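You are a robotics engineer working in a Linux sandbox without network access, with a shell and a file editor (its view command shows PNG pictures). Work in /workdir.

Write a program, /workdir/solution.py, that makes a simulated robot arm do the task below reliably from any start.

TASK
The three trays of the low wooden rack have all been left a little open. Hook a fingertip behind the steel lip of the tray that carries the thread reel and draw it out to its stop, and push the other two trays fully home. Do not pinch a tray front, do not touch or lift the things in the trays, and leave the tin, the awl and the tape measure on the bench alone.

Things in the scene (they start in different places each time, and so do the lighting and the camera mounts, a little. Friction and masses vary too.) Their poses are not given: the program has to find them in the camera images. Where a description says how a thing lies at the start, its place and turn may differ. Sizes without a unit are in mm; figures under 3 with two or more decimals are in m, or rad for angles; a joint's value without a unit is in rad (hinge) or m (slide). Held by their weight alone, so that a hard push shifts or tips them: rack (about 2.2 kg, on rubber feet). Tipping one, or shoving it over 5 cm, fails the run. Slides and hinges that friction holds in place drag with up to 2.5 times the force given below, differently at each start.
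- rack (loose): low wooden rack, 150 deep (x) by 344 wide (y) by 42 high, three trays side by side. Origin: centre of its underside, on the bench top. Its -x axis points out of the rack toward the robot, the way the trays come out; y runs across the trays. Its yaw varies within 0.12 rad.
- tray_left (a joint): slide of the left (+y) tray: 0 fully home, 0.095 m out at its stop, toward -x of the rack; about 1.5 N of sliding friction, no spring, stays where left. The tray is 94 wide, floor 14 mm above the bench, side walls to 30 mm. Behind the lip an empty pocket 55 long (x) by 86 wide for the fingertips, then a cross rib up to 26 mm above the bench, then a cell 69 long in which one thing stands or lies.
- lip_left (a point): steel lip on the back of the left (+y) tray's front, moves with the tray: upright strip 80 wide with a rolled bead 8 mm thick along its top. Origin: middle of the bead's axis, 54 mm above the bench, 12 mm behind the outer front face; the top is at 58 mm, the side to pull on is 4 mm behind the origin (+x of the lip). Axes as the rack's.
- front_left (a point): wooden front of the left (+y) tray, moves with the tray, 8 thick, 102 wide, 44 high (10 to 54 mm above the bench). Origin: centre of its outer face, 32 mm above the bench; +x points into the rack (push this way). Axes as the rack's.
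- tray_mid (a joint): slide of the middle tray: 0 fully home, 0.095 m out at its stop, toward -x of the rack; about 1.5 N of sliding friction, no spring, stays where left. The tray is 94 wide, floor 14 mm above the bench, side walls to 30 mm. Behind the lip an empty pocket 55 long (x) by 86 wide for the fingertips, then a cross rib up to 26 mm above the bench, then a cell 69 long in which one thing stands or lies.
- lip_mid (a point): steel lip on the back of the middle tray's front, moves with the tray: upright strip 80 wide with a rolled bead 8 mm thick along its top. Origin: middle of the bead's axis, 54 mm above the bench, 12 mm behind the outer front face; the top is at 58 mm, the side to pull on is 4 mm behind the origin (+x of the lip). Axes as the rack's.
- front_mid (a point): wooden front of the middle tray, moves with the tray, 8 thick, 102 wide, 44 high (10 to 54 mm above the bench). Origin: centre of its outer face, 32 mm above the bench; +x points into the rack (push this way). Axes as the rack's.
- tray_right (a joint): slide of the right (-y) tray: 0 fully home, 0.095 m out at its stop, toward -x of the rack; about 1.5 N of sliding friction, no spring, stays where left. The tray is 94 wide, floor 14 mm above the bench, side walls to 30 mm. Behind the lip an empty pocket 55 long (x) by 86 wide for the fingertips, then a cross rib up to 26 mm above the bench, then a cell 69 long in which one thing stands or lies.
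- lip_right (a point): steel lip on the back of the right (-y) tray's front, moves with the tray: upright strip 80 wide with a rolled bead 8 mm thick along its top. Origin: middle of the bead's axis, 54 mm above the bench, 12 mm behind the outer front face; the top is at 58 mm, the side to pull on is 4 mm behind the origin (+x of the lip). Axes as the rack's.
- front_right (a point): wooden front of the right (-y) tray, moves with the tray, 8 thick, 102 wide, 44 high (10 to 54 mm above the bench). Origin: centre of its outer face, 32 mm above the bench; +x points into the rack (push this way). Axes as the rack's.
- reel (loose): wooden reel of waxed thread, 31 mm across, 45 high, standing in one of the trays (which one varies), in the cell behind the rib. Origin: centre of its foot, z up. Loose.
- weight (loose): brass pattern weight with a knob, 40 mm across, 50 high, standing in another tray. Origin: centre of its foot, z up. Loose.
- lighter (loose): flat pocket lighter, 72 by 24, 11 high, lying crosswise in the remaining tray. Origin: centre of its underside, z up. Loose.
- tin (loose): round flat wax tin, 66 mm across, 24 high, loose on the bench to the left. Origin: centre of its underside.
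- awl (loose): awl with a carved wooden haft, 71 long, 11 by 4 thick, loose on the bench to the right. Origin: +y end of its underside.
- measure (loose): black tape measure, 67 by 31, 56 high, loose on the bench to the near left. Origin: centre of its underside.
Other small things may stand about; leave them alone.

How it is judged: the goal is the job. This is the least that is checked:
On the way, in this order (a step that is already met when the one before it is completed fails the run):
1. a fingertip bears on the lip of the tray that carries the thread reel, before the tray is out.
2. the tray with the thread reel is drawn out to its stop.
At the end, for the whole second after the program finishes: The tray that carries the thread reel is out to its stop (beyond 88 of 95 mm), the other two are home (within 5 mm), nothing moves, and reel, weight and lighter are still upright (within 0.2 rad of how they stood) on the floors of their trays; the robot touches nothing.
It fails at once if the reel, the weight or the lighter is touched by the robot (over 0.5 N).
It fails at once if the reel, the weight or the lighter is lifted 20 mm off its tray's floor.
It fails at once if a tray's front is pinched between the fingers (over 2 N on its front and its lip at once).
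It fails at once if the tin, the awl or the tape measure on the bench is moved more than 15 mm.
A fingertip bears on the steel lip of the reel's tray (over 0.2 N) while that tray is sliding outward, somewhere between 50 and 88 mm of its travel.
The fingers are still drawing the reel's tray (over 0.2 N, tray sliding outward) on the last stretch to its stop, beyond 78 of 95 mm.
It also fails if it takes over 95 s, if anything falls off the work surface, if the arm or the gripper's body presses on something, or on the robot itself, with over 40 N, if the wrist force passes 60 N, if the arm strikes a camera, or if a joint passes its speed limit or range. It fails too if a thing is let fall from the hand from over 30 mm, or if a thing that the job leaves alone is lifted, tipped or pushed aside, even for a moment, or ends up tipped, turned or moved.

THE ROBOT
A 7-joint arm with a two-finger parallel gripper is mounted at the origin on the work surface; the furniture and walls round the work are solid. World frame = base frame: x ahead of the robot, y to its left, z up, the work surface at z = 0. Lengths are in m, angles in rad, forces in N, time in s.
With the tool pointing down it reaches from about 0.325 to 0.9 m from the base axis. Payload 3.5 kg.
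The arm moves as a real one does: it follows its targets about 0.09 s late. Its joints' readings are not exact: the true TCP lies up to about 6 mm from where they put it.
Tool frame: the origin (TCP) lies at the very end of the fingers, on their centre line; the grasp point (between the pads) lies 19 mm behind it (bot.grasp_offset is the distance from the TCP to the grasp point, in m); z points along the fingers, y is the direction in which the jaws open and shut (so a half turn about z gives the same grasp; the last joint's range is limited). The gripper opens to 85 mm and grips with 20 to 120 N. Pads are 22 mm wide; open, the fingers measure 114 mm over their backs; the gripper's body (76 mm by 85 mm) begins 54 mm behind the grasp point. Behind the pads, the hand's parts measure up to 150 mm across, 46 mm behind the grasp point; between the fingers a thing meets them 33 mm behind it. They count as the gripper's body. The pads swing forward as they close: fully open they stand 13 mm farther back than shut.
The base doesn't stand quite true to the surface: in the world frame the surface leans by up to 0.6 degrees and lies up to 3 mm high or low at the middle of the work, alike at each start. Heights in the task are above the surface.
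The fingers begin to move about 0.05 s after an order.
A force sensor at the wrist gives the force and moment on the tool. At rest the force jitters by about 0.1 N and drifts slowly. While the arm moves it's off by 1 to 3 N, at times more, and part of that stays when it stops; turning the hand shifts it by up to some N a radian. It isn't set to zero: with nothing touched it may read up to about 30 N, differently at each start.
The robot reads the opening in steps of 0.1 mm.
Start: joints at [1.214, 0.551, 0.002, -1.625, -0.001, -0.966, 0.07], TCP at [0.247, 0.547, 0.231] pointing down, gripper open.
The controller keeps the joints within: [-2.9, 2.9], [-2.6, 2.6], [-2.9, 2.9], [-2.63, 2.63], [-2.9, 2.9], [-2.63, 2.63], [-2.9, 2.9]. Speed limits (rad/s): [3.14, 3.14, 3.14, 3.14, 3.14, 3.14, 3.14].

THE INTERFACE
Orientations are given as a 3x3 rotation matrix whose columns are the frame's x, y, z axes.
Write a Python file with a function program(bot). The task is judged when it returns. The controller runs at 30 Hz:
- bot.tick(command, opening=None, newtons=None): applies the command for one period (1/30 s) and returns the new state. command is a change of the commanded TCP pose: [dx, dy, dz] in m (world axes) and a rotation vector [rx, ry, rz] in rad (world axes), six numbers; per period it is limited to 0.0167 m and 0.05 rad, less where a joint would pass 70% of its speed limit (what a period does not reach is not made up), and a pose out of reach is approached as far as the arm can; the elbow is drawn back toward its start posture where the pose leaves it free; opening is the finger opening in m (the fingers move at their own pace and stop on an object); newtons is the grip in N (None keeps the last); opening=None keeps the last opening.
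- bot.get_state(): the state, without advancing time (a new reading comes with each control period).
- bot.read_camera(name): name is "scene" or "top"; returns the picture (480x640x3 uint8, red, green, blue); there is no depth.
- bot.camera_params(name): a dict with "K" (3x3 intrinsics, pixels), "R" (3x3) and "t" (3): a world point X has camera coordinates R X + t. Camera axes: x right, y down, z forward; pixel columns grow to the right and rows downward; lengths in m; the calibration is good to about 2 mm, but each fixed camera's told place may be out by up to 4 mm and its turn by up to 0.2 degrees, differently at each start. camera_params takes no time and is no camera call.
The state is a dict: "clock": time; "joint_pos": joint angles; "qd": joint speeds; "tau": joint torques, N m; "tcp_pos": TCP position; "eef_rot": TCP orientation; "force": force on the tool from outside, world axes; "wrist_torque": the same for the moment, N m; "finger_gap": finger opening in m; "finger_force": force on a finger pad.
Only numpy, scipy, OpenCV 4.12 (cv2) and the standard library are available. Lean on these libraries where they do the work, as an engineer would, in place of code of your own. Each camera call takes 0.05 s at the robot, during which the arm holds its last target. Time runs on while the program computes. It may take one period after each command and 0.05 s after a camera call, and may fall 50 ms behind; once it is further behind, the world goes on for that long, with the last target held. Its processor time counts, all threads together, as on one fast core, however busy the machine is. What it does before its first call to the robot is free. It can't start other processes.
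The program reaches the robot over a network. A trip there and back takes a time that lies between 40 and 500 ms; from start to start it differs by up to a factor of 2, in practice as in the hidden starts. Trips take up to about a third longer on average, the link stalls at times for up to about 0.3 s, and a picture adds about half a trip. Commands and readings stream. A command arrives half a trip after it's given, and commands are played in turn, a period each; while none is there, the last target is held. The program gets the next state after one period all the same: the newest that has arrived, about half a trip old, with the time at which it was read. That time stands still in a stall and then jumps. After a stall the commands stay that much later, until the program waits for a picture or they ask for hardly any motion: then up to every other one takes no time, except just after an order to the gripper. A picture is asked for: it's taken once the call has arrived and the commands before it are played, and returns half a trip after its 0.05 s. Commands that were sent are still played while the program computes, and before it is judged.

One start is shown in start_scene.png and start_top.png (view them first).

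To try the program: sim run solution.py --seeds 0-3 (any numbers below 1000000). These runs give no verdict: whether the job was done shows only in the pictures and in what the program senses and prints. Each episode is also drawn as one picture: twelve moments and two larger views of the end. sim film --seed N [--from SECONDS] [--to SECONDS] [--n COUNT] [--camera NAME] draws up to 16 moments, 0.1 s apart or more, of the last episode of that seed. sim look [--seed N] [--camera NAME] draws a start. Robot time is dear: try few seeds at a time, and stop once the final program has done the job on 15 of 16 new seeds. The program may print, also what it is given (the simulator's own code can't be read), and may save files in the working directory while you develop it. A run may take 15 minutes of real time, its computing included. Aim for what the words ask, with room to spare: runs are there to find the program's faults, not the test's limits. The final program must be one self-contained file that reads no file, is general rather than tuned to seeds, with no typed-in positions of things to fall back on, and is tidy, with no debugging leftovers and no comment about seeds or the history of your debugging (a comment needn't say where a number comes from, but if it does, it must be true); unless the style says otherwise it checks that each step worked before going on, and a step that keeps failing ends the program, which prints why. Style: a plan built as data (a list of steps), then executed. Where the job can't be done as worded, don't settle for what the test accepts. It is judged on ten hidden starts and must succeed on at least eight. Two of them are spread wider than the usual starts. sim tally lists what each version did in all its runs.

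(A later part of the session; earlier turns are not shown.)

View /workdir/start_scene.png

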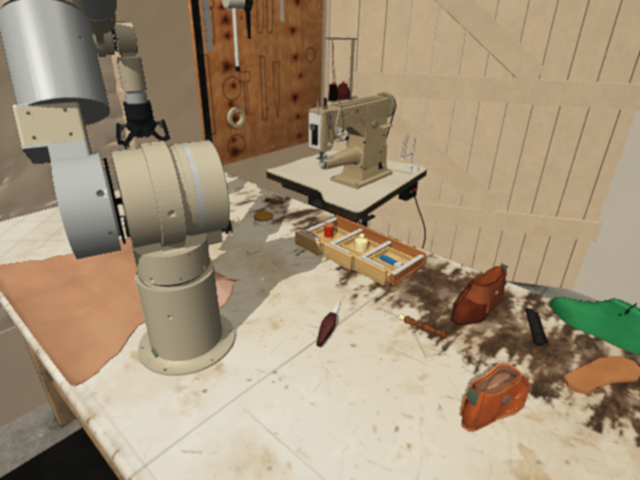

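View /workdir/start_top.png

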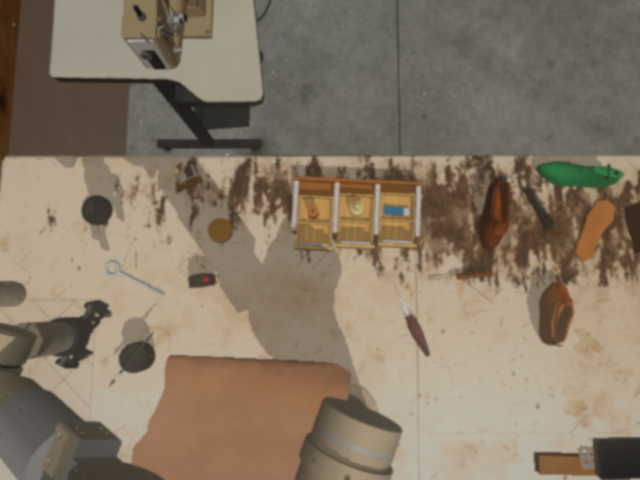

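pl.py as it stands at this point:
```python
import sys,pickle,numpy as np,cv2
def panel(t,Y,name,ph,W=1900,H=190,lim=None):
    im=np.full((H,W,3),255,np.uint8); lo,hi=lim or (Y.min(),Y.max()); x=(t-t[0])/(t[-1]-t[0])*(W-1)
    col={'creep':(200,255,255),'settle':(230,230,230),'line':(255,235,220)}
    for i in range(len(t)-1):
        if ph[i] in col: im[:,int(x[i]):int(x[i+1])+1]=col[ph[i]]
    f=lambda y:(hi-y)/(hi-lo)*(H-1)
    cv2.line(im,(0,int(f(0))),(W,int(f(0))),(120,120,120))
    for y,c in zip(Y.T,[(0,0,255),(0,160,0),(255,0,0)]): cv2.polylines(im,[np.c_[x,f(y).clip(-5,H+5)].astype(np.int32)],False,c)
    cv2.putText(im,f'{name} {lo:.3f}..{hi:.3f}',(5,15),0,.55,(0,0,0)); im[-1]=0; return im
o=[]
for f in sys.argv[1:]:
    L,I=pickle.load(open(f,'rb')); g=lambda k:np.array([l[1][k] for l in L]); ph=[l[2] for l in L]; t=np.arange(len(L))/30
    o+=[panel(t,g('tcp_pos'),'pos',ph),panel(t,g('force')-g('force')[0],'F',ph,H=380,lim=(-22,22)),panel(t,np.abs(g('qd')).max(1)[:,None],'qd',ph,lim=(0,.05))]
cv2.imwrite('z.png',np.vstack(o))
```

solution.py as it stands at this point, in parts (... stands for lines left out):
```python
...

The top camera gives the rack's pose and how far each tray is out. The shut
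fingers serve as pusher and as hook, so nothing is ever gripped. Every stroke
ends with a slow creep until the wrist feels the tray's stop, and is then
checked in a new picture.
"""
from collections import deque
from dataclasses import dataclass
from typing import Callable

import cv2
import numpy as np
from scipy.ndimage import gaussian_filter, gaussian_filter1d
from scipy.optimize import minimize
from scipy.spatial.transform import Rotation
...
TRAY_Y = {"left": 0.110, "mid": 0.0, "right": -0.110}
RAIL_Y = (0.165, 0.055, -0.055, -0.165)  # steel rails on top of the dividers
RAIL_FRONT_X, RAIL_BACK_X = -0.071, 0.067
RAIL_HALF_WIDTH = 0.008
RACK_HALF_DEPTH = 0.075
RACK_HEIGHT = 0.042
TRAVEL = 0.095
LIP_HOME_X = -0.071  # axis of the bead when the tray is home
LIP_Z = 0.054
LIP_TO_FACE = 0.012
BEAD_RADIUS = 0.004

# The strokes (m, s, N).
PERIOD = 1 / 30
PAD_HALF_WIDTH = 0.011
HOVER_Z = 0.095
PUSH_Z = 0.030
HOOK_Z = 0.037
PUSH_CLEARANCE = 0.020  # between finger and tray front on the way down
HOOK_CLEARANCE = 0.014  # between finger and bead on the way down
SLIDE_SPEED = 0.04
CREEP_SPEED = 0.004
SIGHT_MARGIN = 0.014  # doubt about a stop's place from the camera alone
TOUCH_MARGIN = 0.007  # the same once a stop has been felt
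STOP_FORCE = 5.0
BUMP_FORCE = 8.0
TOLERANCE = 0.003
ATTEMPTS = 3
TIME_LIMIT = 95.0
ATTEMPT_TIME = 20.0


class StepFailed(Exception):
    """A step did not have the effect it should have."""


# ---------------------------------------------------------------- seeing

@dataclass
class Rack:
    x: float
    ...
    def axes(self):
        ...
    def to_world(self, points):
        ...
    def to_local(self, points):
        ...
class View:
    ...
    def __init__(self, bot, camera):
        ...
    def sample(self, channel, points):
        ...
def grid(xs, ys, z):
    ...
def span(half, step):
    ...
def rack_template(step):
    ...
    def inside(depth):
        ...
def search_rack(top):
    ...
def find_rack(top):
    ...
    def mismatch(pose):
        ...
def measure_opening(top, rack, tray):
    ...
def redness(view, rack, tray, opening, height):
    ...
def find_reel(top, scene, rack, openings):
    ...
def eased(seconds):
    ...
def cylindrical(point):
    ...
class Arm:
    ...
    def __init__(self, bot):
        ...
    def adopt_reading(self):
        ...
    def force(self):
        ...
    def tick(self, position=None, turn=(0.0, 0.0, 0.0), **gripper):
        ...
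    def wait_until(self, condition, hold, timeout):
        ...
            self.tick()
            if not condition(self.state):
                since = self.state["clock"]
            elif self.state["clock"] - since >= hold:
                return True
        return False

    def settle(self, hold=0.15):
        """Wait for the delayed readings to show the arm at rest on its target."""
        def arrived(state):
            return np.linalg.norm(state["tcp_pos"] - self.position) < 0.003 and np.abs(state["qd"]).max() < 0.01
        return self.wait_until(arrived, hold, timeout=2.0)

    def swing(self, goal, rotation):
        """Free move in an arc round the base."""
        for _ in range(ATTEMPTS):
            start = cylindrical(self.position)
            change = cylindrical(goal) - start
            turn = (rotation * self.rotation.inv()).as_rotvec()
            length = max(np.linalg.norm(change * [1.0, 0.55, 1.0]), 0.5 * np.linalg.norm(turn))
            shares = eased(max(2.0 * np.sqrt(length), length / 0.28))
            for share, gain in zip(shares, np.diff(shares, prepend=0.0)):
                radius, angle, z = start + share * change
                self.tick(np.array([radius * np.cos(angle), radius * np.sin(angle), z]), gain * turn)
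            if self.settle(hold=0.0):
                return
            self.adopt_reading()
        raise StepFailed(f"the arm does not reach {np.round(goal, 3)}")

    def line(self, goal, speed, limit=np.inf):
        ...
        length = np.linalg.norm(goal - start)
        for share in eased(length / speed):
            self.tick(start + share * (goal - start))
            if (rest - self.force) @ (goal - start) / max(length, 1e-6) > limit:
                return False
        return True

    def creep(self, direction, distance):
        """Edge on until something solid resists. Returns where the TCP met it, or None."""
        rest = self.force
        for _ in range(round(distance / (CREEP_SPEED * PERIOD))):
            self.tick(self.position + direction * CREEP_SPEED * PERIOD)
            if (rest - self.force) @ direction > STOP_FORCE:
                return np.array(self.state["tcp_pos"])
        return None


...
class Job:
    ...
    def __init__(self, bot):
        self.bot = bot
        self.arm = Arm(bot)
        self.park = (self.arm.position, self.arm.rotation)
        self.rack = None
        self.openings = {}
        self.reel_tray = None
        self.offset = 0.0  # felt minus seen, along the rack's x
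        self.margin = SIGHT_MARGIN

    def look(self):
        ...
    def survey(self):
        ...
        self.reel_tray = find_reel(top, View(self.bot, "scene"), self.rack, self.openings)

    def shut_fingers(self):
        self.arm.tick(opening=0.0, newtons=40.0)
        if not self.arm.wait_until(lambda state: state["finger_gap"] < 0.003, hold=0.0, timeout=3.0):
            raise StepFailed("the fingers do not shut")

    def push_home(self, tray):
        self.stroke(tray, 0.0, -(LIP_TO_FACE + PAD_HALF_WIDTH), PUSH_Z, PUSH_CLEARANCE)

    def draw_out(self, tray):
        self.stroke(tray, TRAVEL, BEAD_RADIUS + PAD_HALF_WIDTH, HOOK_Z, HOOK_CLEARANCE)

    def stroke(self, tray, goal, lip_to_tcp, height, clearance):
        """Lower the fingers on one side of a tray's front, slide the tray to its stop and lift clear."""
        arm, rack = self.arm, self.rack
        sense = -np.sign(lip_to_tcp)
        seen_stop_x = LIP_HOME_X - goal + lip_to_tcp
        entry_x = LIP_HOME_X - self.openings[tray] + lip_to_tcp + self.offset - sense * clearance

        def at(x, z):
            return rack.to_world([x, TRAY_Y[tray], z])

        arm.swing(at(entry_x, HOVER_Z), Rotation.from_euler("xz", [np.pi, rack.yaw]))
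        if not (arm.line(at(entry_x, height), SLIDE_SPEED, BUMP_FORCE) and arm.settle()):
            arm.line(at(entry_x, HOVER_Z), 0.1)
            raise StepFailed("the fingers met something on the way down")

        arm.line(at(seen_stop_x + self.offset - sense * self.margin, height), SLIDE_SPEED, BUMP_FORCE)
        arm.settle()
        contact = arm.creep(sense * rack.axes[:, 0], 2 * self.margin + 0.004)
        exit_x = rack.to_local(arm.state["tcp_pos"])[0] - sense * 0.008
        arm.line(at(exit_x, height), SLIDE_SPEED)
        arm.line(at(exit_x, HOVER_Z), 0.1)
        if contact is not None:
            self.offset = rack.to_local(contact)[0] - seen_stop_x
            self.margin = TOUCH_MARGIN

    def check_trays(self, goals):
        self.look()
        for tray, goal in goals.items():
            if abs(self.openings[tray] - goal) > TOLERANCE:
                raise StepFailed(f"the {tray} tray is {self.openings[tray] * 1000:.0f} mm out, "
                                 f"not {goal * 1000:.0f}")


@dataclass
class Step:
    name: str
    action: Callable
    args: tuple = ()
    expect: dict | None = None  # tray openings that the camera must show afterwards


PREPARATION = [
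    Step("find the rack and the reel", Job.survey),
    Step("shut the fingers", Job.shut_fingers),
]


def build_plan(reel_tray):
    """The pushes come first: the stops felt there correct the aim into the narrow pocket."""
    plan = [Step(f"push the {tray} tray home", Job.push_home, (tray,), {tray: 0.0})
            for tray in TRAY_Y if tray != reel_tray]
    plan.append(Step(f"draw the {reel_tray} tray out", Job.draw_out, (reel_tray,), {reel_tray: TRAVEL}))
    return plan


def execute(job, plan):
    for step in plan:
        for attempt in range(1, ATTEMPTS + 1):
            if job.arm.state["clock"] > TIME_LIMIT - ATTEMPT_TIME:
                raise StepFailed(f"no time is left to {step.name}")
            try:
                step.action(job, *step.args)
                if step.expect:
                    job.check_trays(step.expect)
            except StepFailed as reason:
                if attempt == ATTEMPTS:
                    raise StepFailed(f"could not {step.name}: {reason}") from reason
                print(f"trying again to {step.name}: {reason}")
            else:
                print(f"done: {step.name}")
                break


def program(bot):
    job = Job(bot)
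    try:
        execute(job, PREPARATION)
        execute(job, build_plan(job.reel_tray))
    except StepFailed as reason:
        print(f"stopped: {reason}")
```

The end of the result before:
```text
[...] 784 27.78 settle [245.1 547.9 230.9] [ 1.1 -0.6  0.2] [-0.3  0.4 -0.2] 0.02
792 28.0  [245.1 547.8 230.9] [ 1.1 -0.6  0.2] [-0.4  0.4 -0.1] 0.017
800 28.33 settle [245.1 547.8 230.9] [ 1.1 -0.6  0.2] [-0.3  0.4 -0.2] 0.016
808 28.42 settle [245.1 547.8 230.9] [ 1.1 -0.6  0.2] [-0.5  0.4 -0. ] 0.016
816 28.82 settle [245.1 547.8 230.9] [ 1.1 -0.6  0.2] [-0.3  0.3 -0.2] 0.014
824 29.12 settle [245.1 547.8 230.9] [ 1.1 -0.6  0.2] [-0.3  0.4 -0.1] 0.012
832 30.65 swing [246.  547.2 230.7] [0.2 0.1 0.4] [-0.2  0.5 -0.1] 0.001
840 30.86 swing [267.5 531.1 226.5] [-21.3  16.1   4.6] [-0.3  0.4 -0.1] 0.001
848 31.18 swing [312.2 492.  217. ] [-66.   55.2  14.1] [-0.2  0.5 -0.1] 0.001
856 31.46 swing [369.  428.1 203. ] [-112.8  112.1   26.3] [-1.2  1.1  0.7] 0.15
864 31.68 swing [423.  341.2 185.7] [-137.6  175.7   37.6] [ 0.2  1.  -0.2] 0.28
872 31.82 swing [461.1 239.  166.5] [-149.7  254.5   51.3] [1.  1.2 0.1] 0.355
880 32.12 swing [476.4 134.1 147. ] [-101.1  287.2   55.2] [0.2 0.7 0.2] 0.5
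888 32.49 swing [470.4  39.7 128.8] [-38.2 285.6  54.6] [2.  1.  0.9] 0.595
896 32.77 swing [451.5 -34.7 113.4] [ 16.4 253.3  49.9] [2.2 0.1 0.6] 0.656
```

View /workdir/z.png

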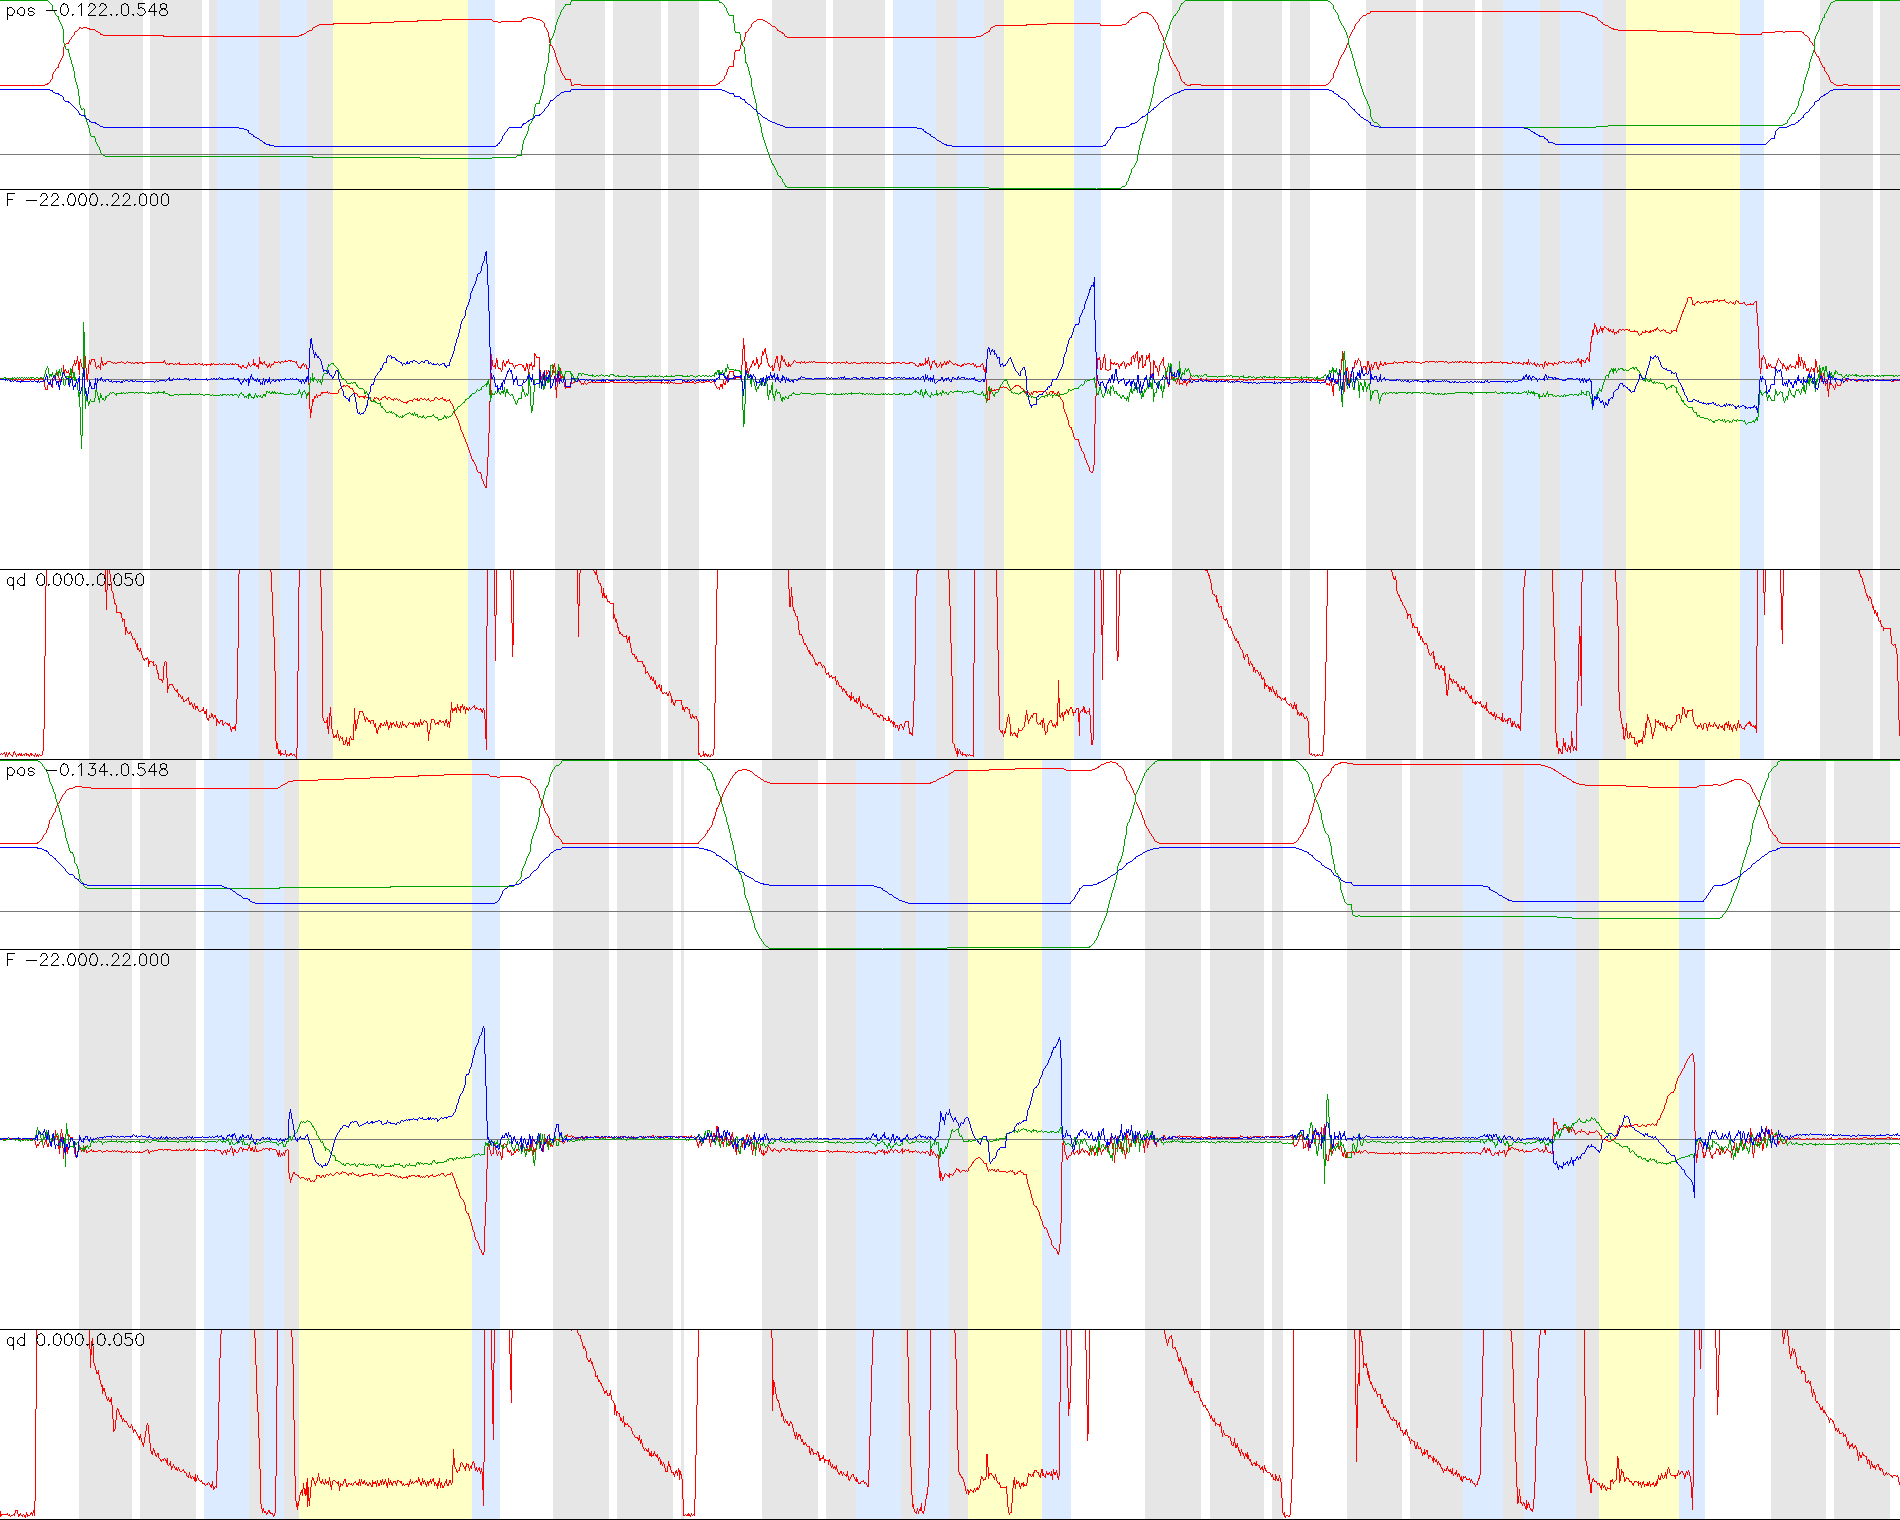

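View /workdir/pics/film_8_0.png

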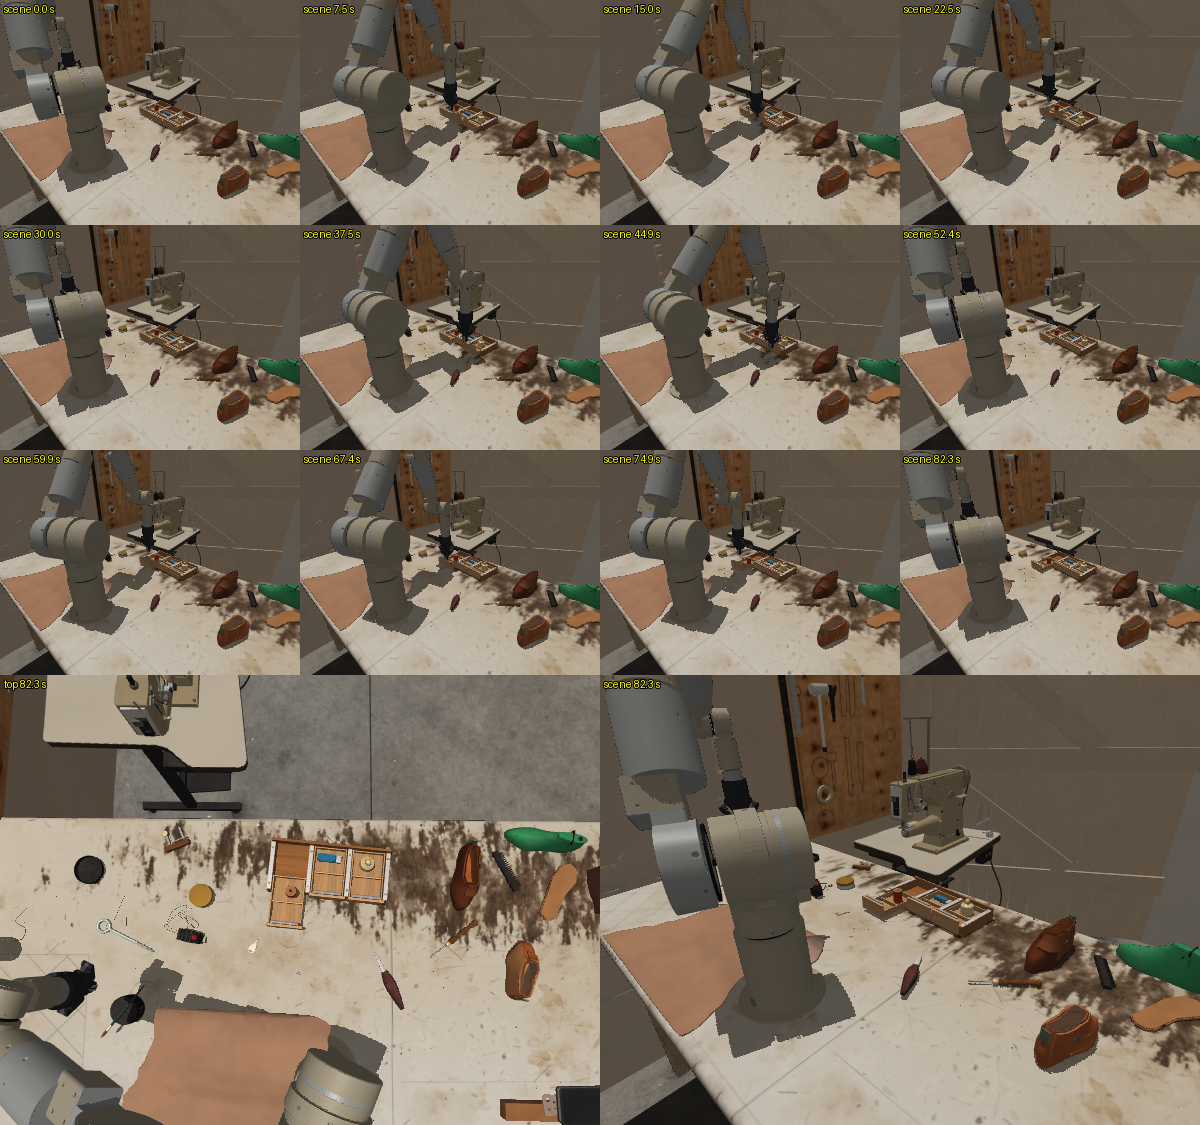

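```bash
cd /workdir; cat > ed.py <<'E'
s=open('solution.py').read()
def r(a,b):
    global s
    assert s.count(a)==1,a
    s=s.replace(a,b)
def between(a,b,new):
    global s
    i=s.index(a);j=s.index(b,i); s=s[:i]+new+s[j:]
r("LIP_HOME_X = -0.071","LIP_HOME_X = -0.069")
r("PUSH_Z = 0.030\nHOOK_Z = 0.037\n","STROKE_Z = 0.035\n")
between("CREEP_SPEED =","\n\nclass StepFailed",'''CREEP_SPEED = 0.003
LIFT_SPEED = 0.1
SIGHT_MARGIN = 0.015  # doubt about a stop's place from the camera alone
TOUCH_MARGIN = 0.005  # the same once a stop has been felt
MAX_DRAG = 4.5  # most that a freely sliding tray resists
STOP_FORCE = 1.8  # rise above the drag that marks a stop; small, as the rack slides easily
BUMP_FORCE = 8.0
TOLERANCE = 0.003
ATTEMPTS = 3
TIME_LIMIT = 95.0
STROKE_TIME = 24.0
''')
between("    def settle(","    def swing(",'''    def settle(self, hold=0.25):
        """Wait for the delayed readings to show the arm on its target."""
        def arrived(state):
            return np.linalg.norm(state["tcp_pos"] - self.position) < 0.002
        return self.wait_until(arrived, hold, timeout=2.5)

''')
between("    def creep(","\n\n# ------",'''    def creep(self, direction, distance, free_force):
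        """Edge on until more than a tray's drag resists. Returns where the TCP was then, or None."""
        step = direction * CREEP_SPEED * PERIOD
        moves = [step] * round(distance / (CREEP_SPEED * PERIOD))
        pause_for_readings = [0 * step] * round(1.0 / PERIOD)
        resistance = [(free_force - self.force) @ direction]
        for move in moves + pause_for_readings:
            self.tick(self.position + move)
            resistance.append((free_force - self.force) @ direction)
            drag = min(max(resistance[0], np.median(resistance)), MAX_DRAG)
            if resistance[-1] > drag + STOP_FORCE:
                return np.array(self.state["tcp_pos"])
        return None
''')
r('''        self.margin = SIGHT_MARGIN
''','''        self.unconfirmed_offset = None
        self.margin = SIGHT_MARGIN
''')
between("    def push_home(","def program(",'''    def push_home(self, tray):
        self.stroke(tray, 0.0, -(LIP_TO_FACE + PAD_HALF_WIDTH), PUSH_CLEARANCE)
        self.look()

    def draw_out(self, tray):
        self.stroke(tray, TRAVEL, BEAD_RADIUS + PAD_HALF_WIDTH, HOOK_CLEARANCE)
        self.look()

    def stroke(self, tray, goal, lip_to_tcp, clearance):
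        """Lower the fingers on one side of a tray's front, slide the tray to its stop and lift clear."""
        arm, rack = self.arm, self.rack
        sense = -np.sign(lip_to_tcp)
        seen_stop_x = LIP_HOME_X - goal + lip_to_tcp
        entry_x = LIP_HOME_X - self.openings[tray] + lip_to_tcp + self.offset - sense * clearance

        def at(x, z=STROKE_Z):
            return rack.to_world([x, TRAY_Y[tray], z])

        arm.swing(at(entry_x, HOVER_Z), Rotation.from_euler("xz", [np.pi, rack.yaw]))
        if not (arm.line(at(entry_x), SLIDE_SPEED, BUMP_FORCE) and arm.settle()):
            arm.line(at(entry_x, HOVER_Z), LIFT_SPEED)
            raise StepFailed("the fingers met something on the way down")

        free_force = arm.force
        arm.line(at(seen_stop_x + self.offset - sense * self.margin), SLIDE_SPEED, BUMP_FORCE)
        arm.settle()
        contact = arm.creep(sense * rack.axes[:, 0], 2 * self.margin, free_force)
        self.unconfirmed_offset = None if contact is None else rack.to_local(contact)[0] - seen_stop_x

        exit_x = rack.to_local(arm.state["tcp_pos"])[0] - sense * 0.008
        arm.line(at(exit_x), SLIDE_SPEED)
        arm.line(at(exit_x, HOVER_Z), LIFT_SPEED)

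    def check_trays(self, goals):
        """Compare the last picture with the goals; a felt stop is trusted only if the picture agrees."""
        for tray, goal in goals.items():
            if abs(self.openings[tray] - goal) > TOLERANCE:
                self.margin = SIGHT_MARGIN
                raise StepFailed(f"the {tray} tray is {self.openings[tray] * 1000:.0f} mm out, "
                                 f"not {goal * 1000:.0f}")
        if self.unconfirmed_offset is not None:
            self.offset, self.margin = self.unconfirmed_offset, TOUCH_MARGIN


@dataclass
class Step:
    name: str
    action: Callable
    args: tuple = ()
    expect: dict = field(default_factory=dict)  # tray openings that the camera must show afterwards
    seconds: float = 3.0  # time that must be left to begin


PREPARATION = [
    Step("find the rack and the reel", Job.survey),
    Step("shut the fingers", Job.shut_fingers),
]


def build_plan(reel_tray):
    """The pushes come first: the stops felt there correct the aim into the narrow pocket."""
    home = {tray: 0.0 for tray in TRAY_Y if tray != reel_tray}
    out = {reel_tray: TRAVEL}
    return [
        *(Step(f"push the {tray} tray home", Job.push_home, (tray,), {tray: 0.0}, STROKE_TIME) for tray in home),
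        Step(f"draw the {reel_tray} tray out", Job.draw_out, (reel_tray,), out, STROKE_TIME),
        Step("confirm all three trays", Job.look, expect=home | out),
    ]


def execute(job, plan):
    for step in plan:
        for attempt in range(1, ATTEMPTS + 1):
            if job.arm.state["clock"] + step.seconds > TIME_LIMIT:
                raise StepFailed(f"no time is left to {step.name}")
            try:
                step.action(job, *step.args)
                job.check_trays(step.expect)
            except StepFailed as reason:
                if attempt == ATTEMPTS:
                    raise StepFailed(f"could not {step.name}: {reason}") from reason
                print(f"trying again to {step.name}: {reason}")
            else:
                print(f"done: {step.name}")
                break


''')
r("import dataclass\n","import dataclass, field\n")
open('solution.py','w').write(s)
E
python3 ed.py; cat solution.py logtail.py > dev.py; sim run dev.py --seeds 0; sim run dev.py --seeds 28;  sim run dev.py --seeds 14; python3 pl.py $(ls -tr data/run*|tail -3)
```

View /workdir/z.png

```text
seed 0: ran (54.71 s, 0.89 s of it while the program computed)
  peaks (forces smoothed over 0.04 s; joint_speed as a share of its limit): {'wrist_N': 14.64, 'joint_speed': 0.22}
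  printed:
    trays out (mm): left 37.5, mid 40.0, right 33.0
       t=0.0 rack 0.5701 -0.0233 -0.1169 offset 0.0
    done: find the rack and the reel
    done: shut the fingers
    trays out (mm): left 37.0, mid -0.0, right 33.0
       t=19.7 rack 0.5702 -0.0232 -0.1159 offset 0.0
    done: push the mid tray home
    trays out (mm): left 37.0, mid -0.0, right 0.5
       t=35.5 rack 0.5701 -0.0232 -0.1147 offset -0.4
    done: push the right tray home
    trays out (mm): left 94.5, mid -0.0, right 0.5
       t=51.0 rack 0.5690 -0.0232 -0.1114 offset -1.2
    done: draw the left tray out
    trays out (mm): left 94.5, mid -0.0, right 0.5
       t=51.0 rack 0.5690 -0.0233 -0.1117 offset 0.2
    done: confirm all three trays
    data/run_119200853.pkl
seed 0 drawn, picture: /workdir/pics/film_9_0.png
1 run
seed 28: ran (49.5 s, 0.96 s of it while the program computed)
  peaks (forces smoothed over 0.04 s; joint_speed as a share of its limit): {'wrist_N': 10.91, 'joint_speed': 0.17}
  printed:
    trays out (mm): left 19.5, mid 26.5, right 39.5
       t=0.0 rack 0.5885 0.1749 -0.1101 offset 0.0
    done: find the rack and the reel
    done: shut the fingers
    trays out (mm): left -0.0, mid 26.0, right 39.5
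       t=18.8 rack 0.5885 0.1750 -0.1097 offset 0.0
    done: push the left tray home
    trays out (mm): left -0.0, mid 0.5, right 39.5
       t=31.7 rack 0.5885 0.1749 -0.1097 offset 4.9
    done: push the mid tray home
    trays out (mm): left -0.0, mid 0.5, right 95.5
       t=46.3 rack 0.5885 0.1750 -0.1101 offset 4.1
    done: draw the right tray out
    trays out (mm): left -0.0, mid 0.5, right 95.5
       t=46.3 rack 0.5885 0.1750 -0.1101 offset 3.0
    done: confirm all three trays
    data/run_119059288.pkl
seed 28 drawn, picture: /workdir/pics/film_10_28.png
1 run
seed 14: ran (54.26 s, 1.12 s of it while the program computed)
  peaks (forces smoothed over 0.04 s; joint_speed as a share of its limit): {'wrist_N': 10.44, 'joint_speed': 0.22}
  printed:
    trays out (mm): left 33.0, mid 31.0, right 36.0
       t=0.0 rack 0.5487 -0.1238 0.0880 offset 0.0
    done: find the rack and the reel
    done: shut the fingers
    trays out (mm): left 33.0, mid -0.5, right 36.0
       t=20.2 rack 0.5487 -0.1238 0.0872 offset 0.0
    done: push the mid tray home
    trays out (mm): left 33.0, mid -0.5, right -0.5
       t=35.9 rack 0.5487 -0.1239 0.0870 offset 1.5
    done: push the right tray home
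    trays out (mm): left 94.5, mid -0.5, right -0.5
       t=50.9 rack 0.5484 -0.1239 0.0881 offset 0.4
    done: draw the left tray out
    trays out (mm): left 94.5, mid -0.5, right -0.5
       t=50.9 rack 0.5484 -0.1239 0.0880 offset 2.2
    done: confirm all three trays
    data/run_125061775.pkl
seed 14 drawn, picture: /workdir/pics/film_11_14.png
1 run
```

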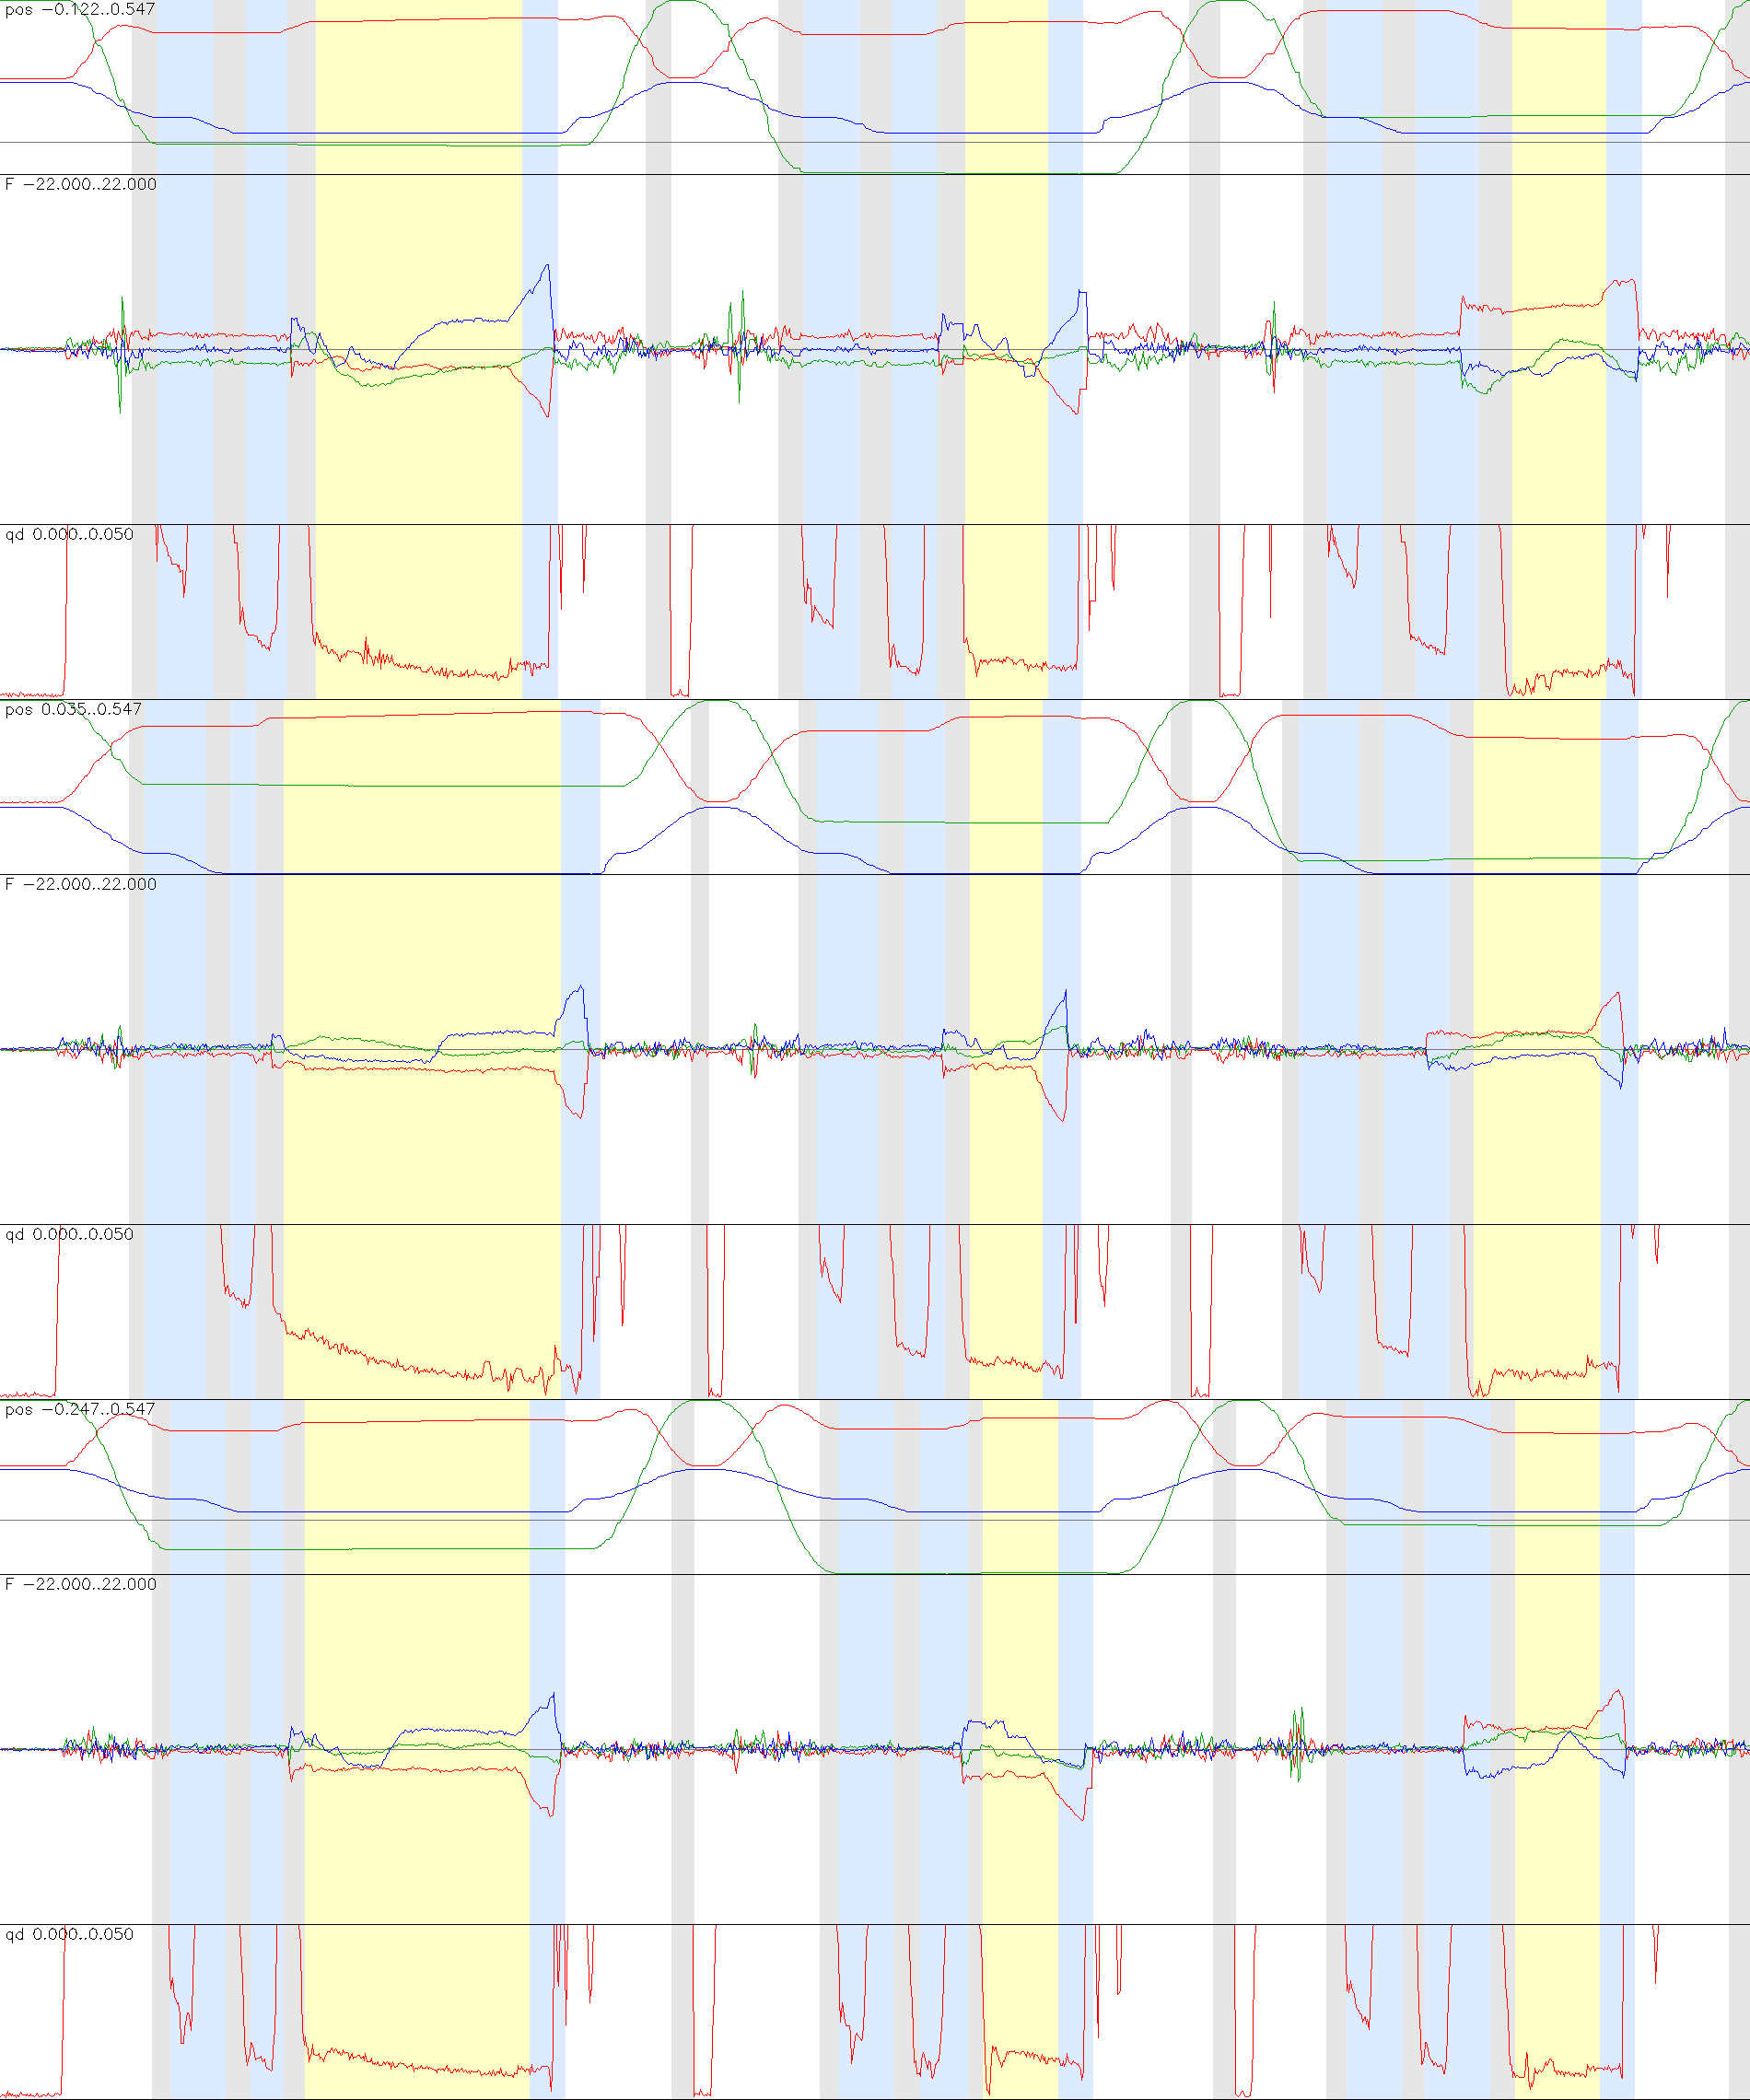

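```bash
cd /workdir; python3 -c "
import pickle,numpy as np,glob
np.set_printoptions(precision=2,suppress=True,linewidth=200)
for f in glob.glob('data/run*'):
  L,I=pickle.load(open(f,'rb'));F=np.array([l[1]['force'] for l in L]);F-=F[0];print(f)
  for i,l in enumerate(L):
    if l[1]['tcp_pos'][2]>.06 and np.linalg.norm(F[i])>4.5:print(i,round(l[1]['clock'],2),(l[1]['tcp_pos']*1000).round(),F[i],'qd0',np.array([L[j][1]['qd'][0] for j in range(i-5,min(i+3,len(L)))]),l[1]['qd'])
"; sim film --seed 0 --from 40 --to 49 --n 4 --camera scene
```

```text
data/run_119200853.pkl
96 4.83 [449. 169. 141.] [ 2.33 -4.85 -1.58] qd0 [-0.61 -0.62 -0.62 -0.61 -0.6  -0.44 -0.17  0.05] [-0.44  0.06 -0.14 -0.21  0.08  0.12 -0.05]
97 4.87 [448. 161. 140.] [ 1.67 -8.   -1.1 ] qd0 [-0.62 -0.62 -0.61 -0.6  -0.44 -0.17  0.05 -0.25] [-0.17  0.03 -0.05 -0.09  0.02  0.03 -0.03]
98 4.9 [448. 160. 139.] [ 1.33 -5.13 -0.68] qd0 [-0.62 -0.61 -0.6  -0.44 -0.17  0.05 -0.25 -0.54] [ 0.05 -0.01  0.05  0.02  0.02  0.04 -0.02]
99 4.97 [450. 165. 139.] [1.36 6.65 1.27] qd0 [-0.61 -0.6  -0.44 -0.17  0.05 -0.25 -0.54 -0.65] [-0.25 -0.01  0.05 -0.1   0.18  0.26 -0.09]
100 5.0 [451. 159. 137.] [2.82 4.42 0.96] qd0 [-0.6  -0.44 -0.17  0.05 -0.25 -0.54 -0.65 -0.6 ] [-0.54  0.04 -0.08 -0.23  0.17  0.28 -0.1 ]
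590 22.36 [385. 407. 200.] [-1.91  4.38  0.39] qd0 [-0.42 -0.42 -0.42 -0.42 -0.42 -0.25 -0.44 -0.56] [-0.25 -0.01 -0.04 -0.12  0.18  0.24 -0.17]
591 22.39 [390. 402. 198.] [-3.11  5.87  0.09] qd0 [-0.42 -0.42 -0.42 -0.42 -0.25 -0.44 -0.56 -0.58] [-0.44  0.01 -0.15 -0.17  0.17  0.23 -0.19]
598 22.62 [432. 323. 184.] [ 2.26 -6.76 -0.52] qd0 [-0.58 -0.55 -0.54 -0.55 -0.47 -0.26 -0.11 -0.23] [-0.26  0.03 -0.13 -0.1   0.01  0.03 -0.07]
600 22.68 [435. 320. 182.] [-1.63  4.77  0.86] qd0 [-0.54 -0.55 -0.47 -0.26 -0.11 -0.23 -0.36 -0.6 ] [-0.23 -0.02  0.03 -0.1   0.19  0.27 -0.18]
601 22.7 [436. 318. 182.] [-1.92  7.49  1.36] qd0 [-0.55 -0.47 -0.26 -0.11 -0.23 -0.36 -0.6  -0.68] [-0.36 -0.   -0.04 -0.14  0.2   0.27 -0.2 ]
602 22.73 [440. 310. 180.] [-1.58  5.51  2.2 ] qd0 [-0.47 -0.26 -0.11 -0.23 -0.36 -0.6  -0.68 -0.64] [-0.6   0.04 -0.2  -0.21  0.16  0.24 -0.21]
1025 38.02 [340. 472. 204.] [ 3.6  -2.91 -0.84] qd0 [-0.3  -0.32 -0.34 -0.35 -0.29 -0.18 -0.18 -0.14] [-0.18  0.05 -0.13 -0.06  0.01  0.02  0.01]
1026 38.02 [340. 472. 204.] [ 3.6  -2.91 -0.84] qd0 [-0.32 -0.34 -0.35 -0.29 -0.18 -0.18 -0.14  0.02] [-0.18  0.05 -0.13 -0.06  0.01  0.02  0.01]
1027 38.02 [341. 471. 203.] [ 3.57 -3.23 -0.7 ] qd0 [-0.34 -0.35 -0.29 -0.18 -0.18 -0.14  0.02  0.06] [-0.14  0.04 -0.1  -0.05  0.    0.01  0.01]
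1028 38.06 [342. 469. 203.] [ 3.35 -3.08 -1.11] qd0 [-0.35 -0.29 -0.18 -0.18 -0.14  0.02  0.06 -0.07] [ 0.02 -0.    0.02  0.    0.01  0.02  0.  ]
1030 38.12 [339. 475. 203.] [-3.89  3.83  1.53] qd0 [-0.18 -0.18 -0.14  0.02  0.06 -0.07 -0.3  -0.45] [-0.07 -0.01  0.01 -0.03  0.17  0.2   0.03]
1031 38.16 [342. 473. 202.] [-5.44  6.02  1.63] qd0 [-0.18 -0.14  0.02  0.06 -0.07 -0.3  -0.45 -0.48] [-0.3   0.05 -0.16 -0.1   0.17  0.21  0.03]
data/run_125061775.pkl
1052 38.6 [428. 344. 178.] [-2.16  4.86  0.24] qd0 [-0.55 -0.51 -0.38 -0.33 -0.4  -0.56 -0.65 -0.61] [-0.56  0.05 -0.16 -0.2   0.18  0.28 -0.21]
1055 38.69 [445. 307. 170.] [ 3.13 -4.09  0.39] qd0 [-0.33 -0.4  -0.56 -0.65 -0.61 -0.49 -0.35 -0.39] [-0.49  0.07 -0.23 -0.19  0.06  0.13 -0.13]
1058 38.79 [455. 284. 164.] [-1.54  5.39  1.23] qd0 [-0.65 -0.61 -0.49 -0.35 -0.39 -0.56 -0.67 -0.63] [-0.56  0.06 -0.11 -0.19  0.19  0.29 -0.22]
data/run_112990994.pkl
1467 51.8 [483. 294. 162.] [ 1.74 -5.09 -0.08] qd0 [-0.65 -0.66 -0.67 -0.67 -0.64 -0.38 -0.33 -0.49] [-0.38  0.06 -0.08 -0.1   0.06  0.11 -0.14]
1469 51.87 [489. 283. 159.] [-2.25  3.84  1.81] qd0 [-0.67 -0.67 -0.64 -0.38 -0.33 -0.49 -0.59 -0.64] [-0.49  0.05 -0.   -0.09  0.18  0.24 -0.19]
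1470 51.88 [491. 279. 158.] [-2.42  5.2   1.96] qd0 [-0.67 -0.64 -0.38 -0.33 -0.49 -0.59 -0.64 -0.75] [-0.59  0.08 -0.05 -0.11  0.16  0.24 -0.19]
1471 51.89 [493. 276. 157.] [-2.48  4.14  1.82] qd0 [-0.64 -0.38 -0.33 -0.49 -0.59 -0.64 -0.75 -0.74] [-0.64  0.09 -0.07 -0.12  0.15  0.24 -0.2 ]
data/run_119059288.pkl
566 20.82 [317. 485. 203.] [-3.6   3.21  1.32] qd0 [-0.2  -0.2  -0.15 -0.06 -0.06 -0.16 -0.27 -0.31] [-0.16  0.04 -0.18 -0.12  0.18  0.23  0.13]
picture: /workdir/pics/part_0_0.png
```

View /workdir/pics/part_0_0.png

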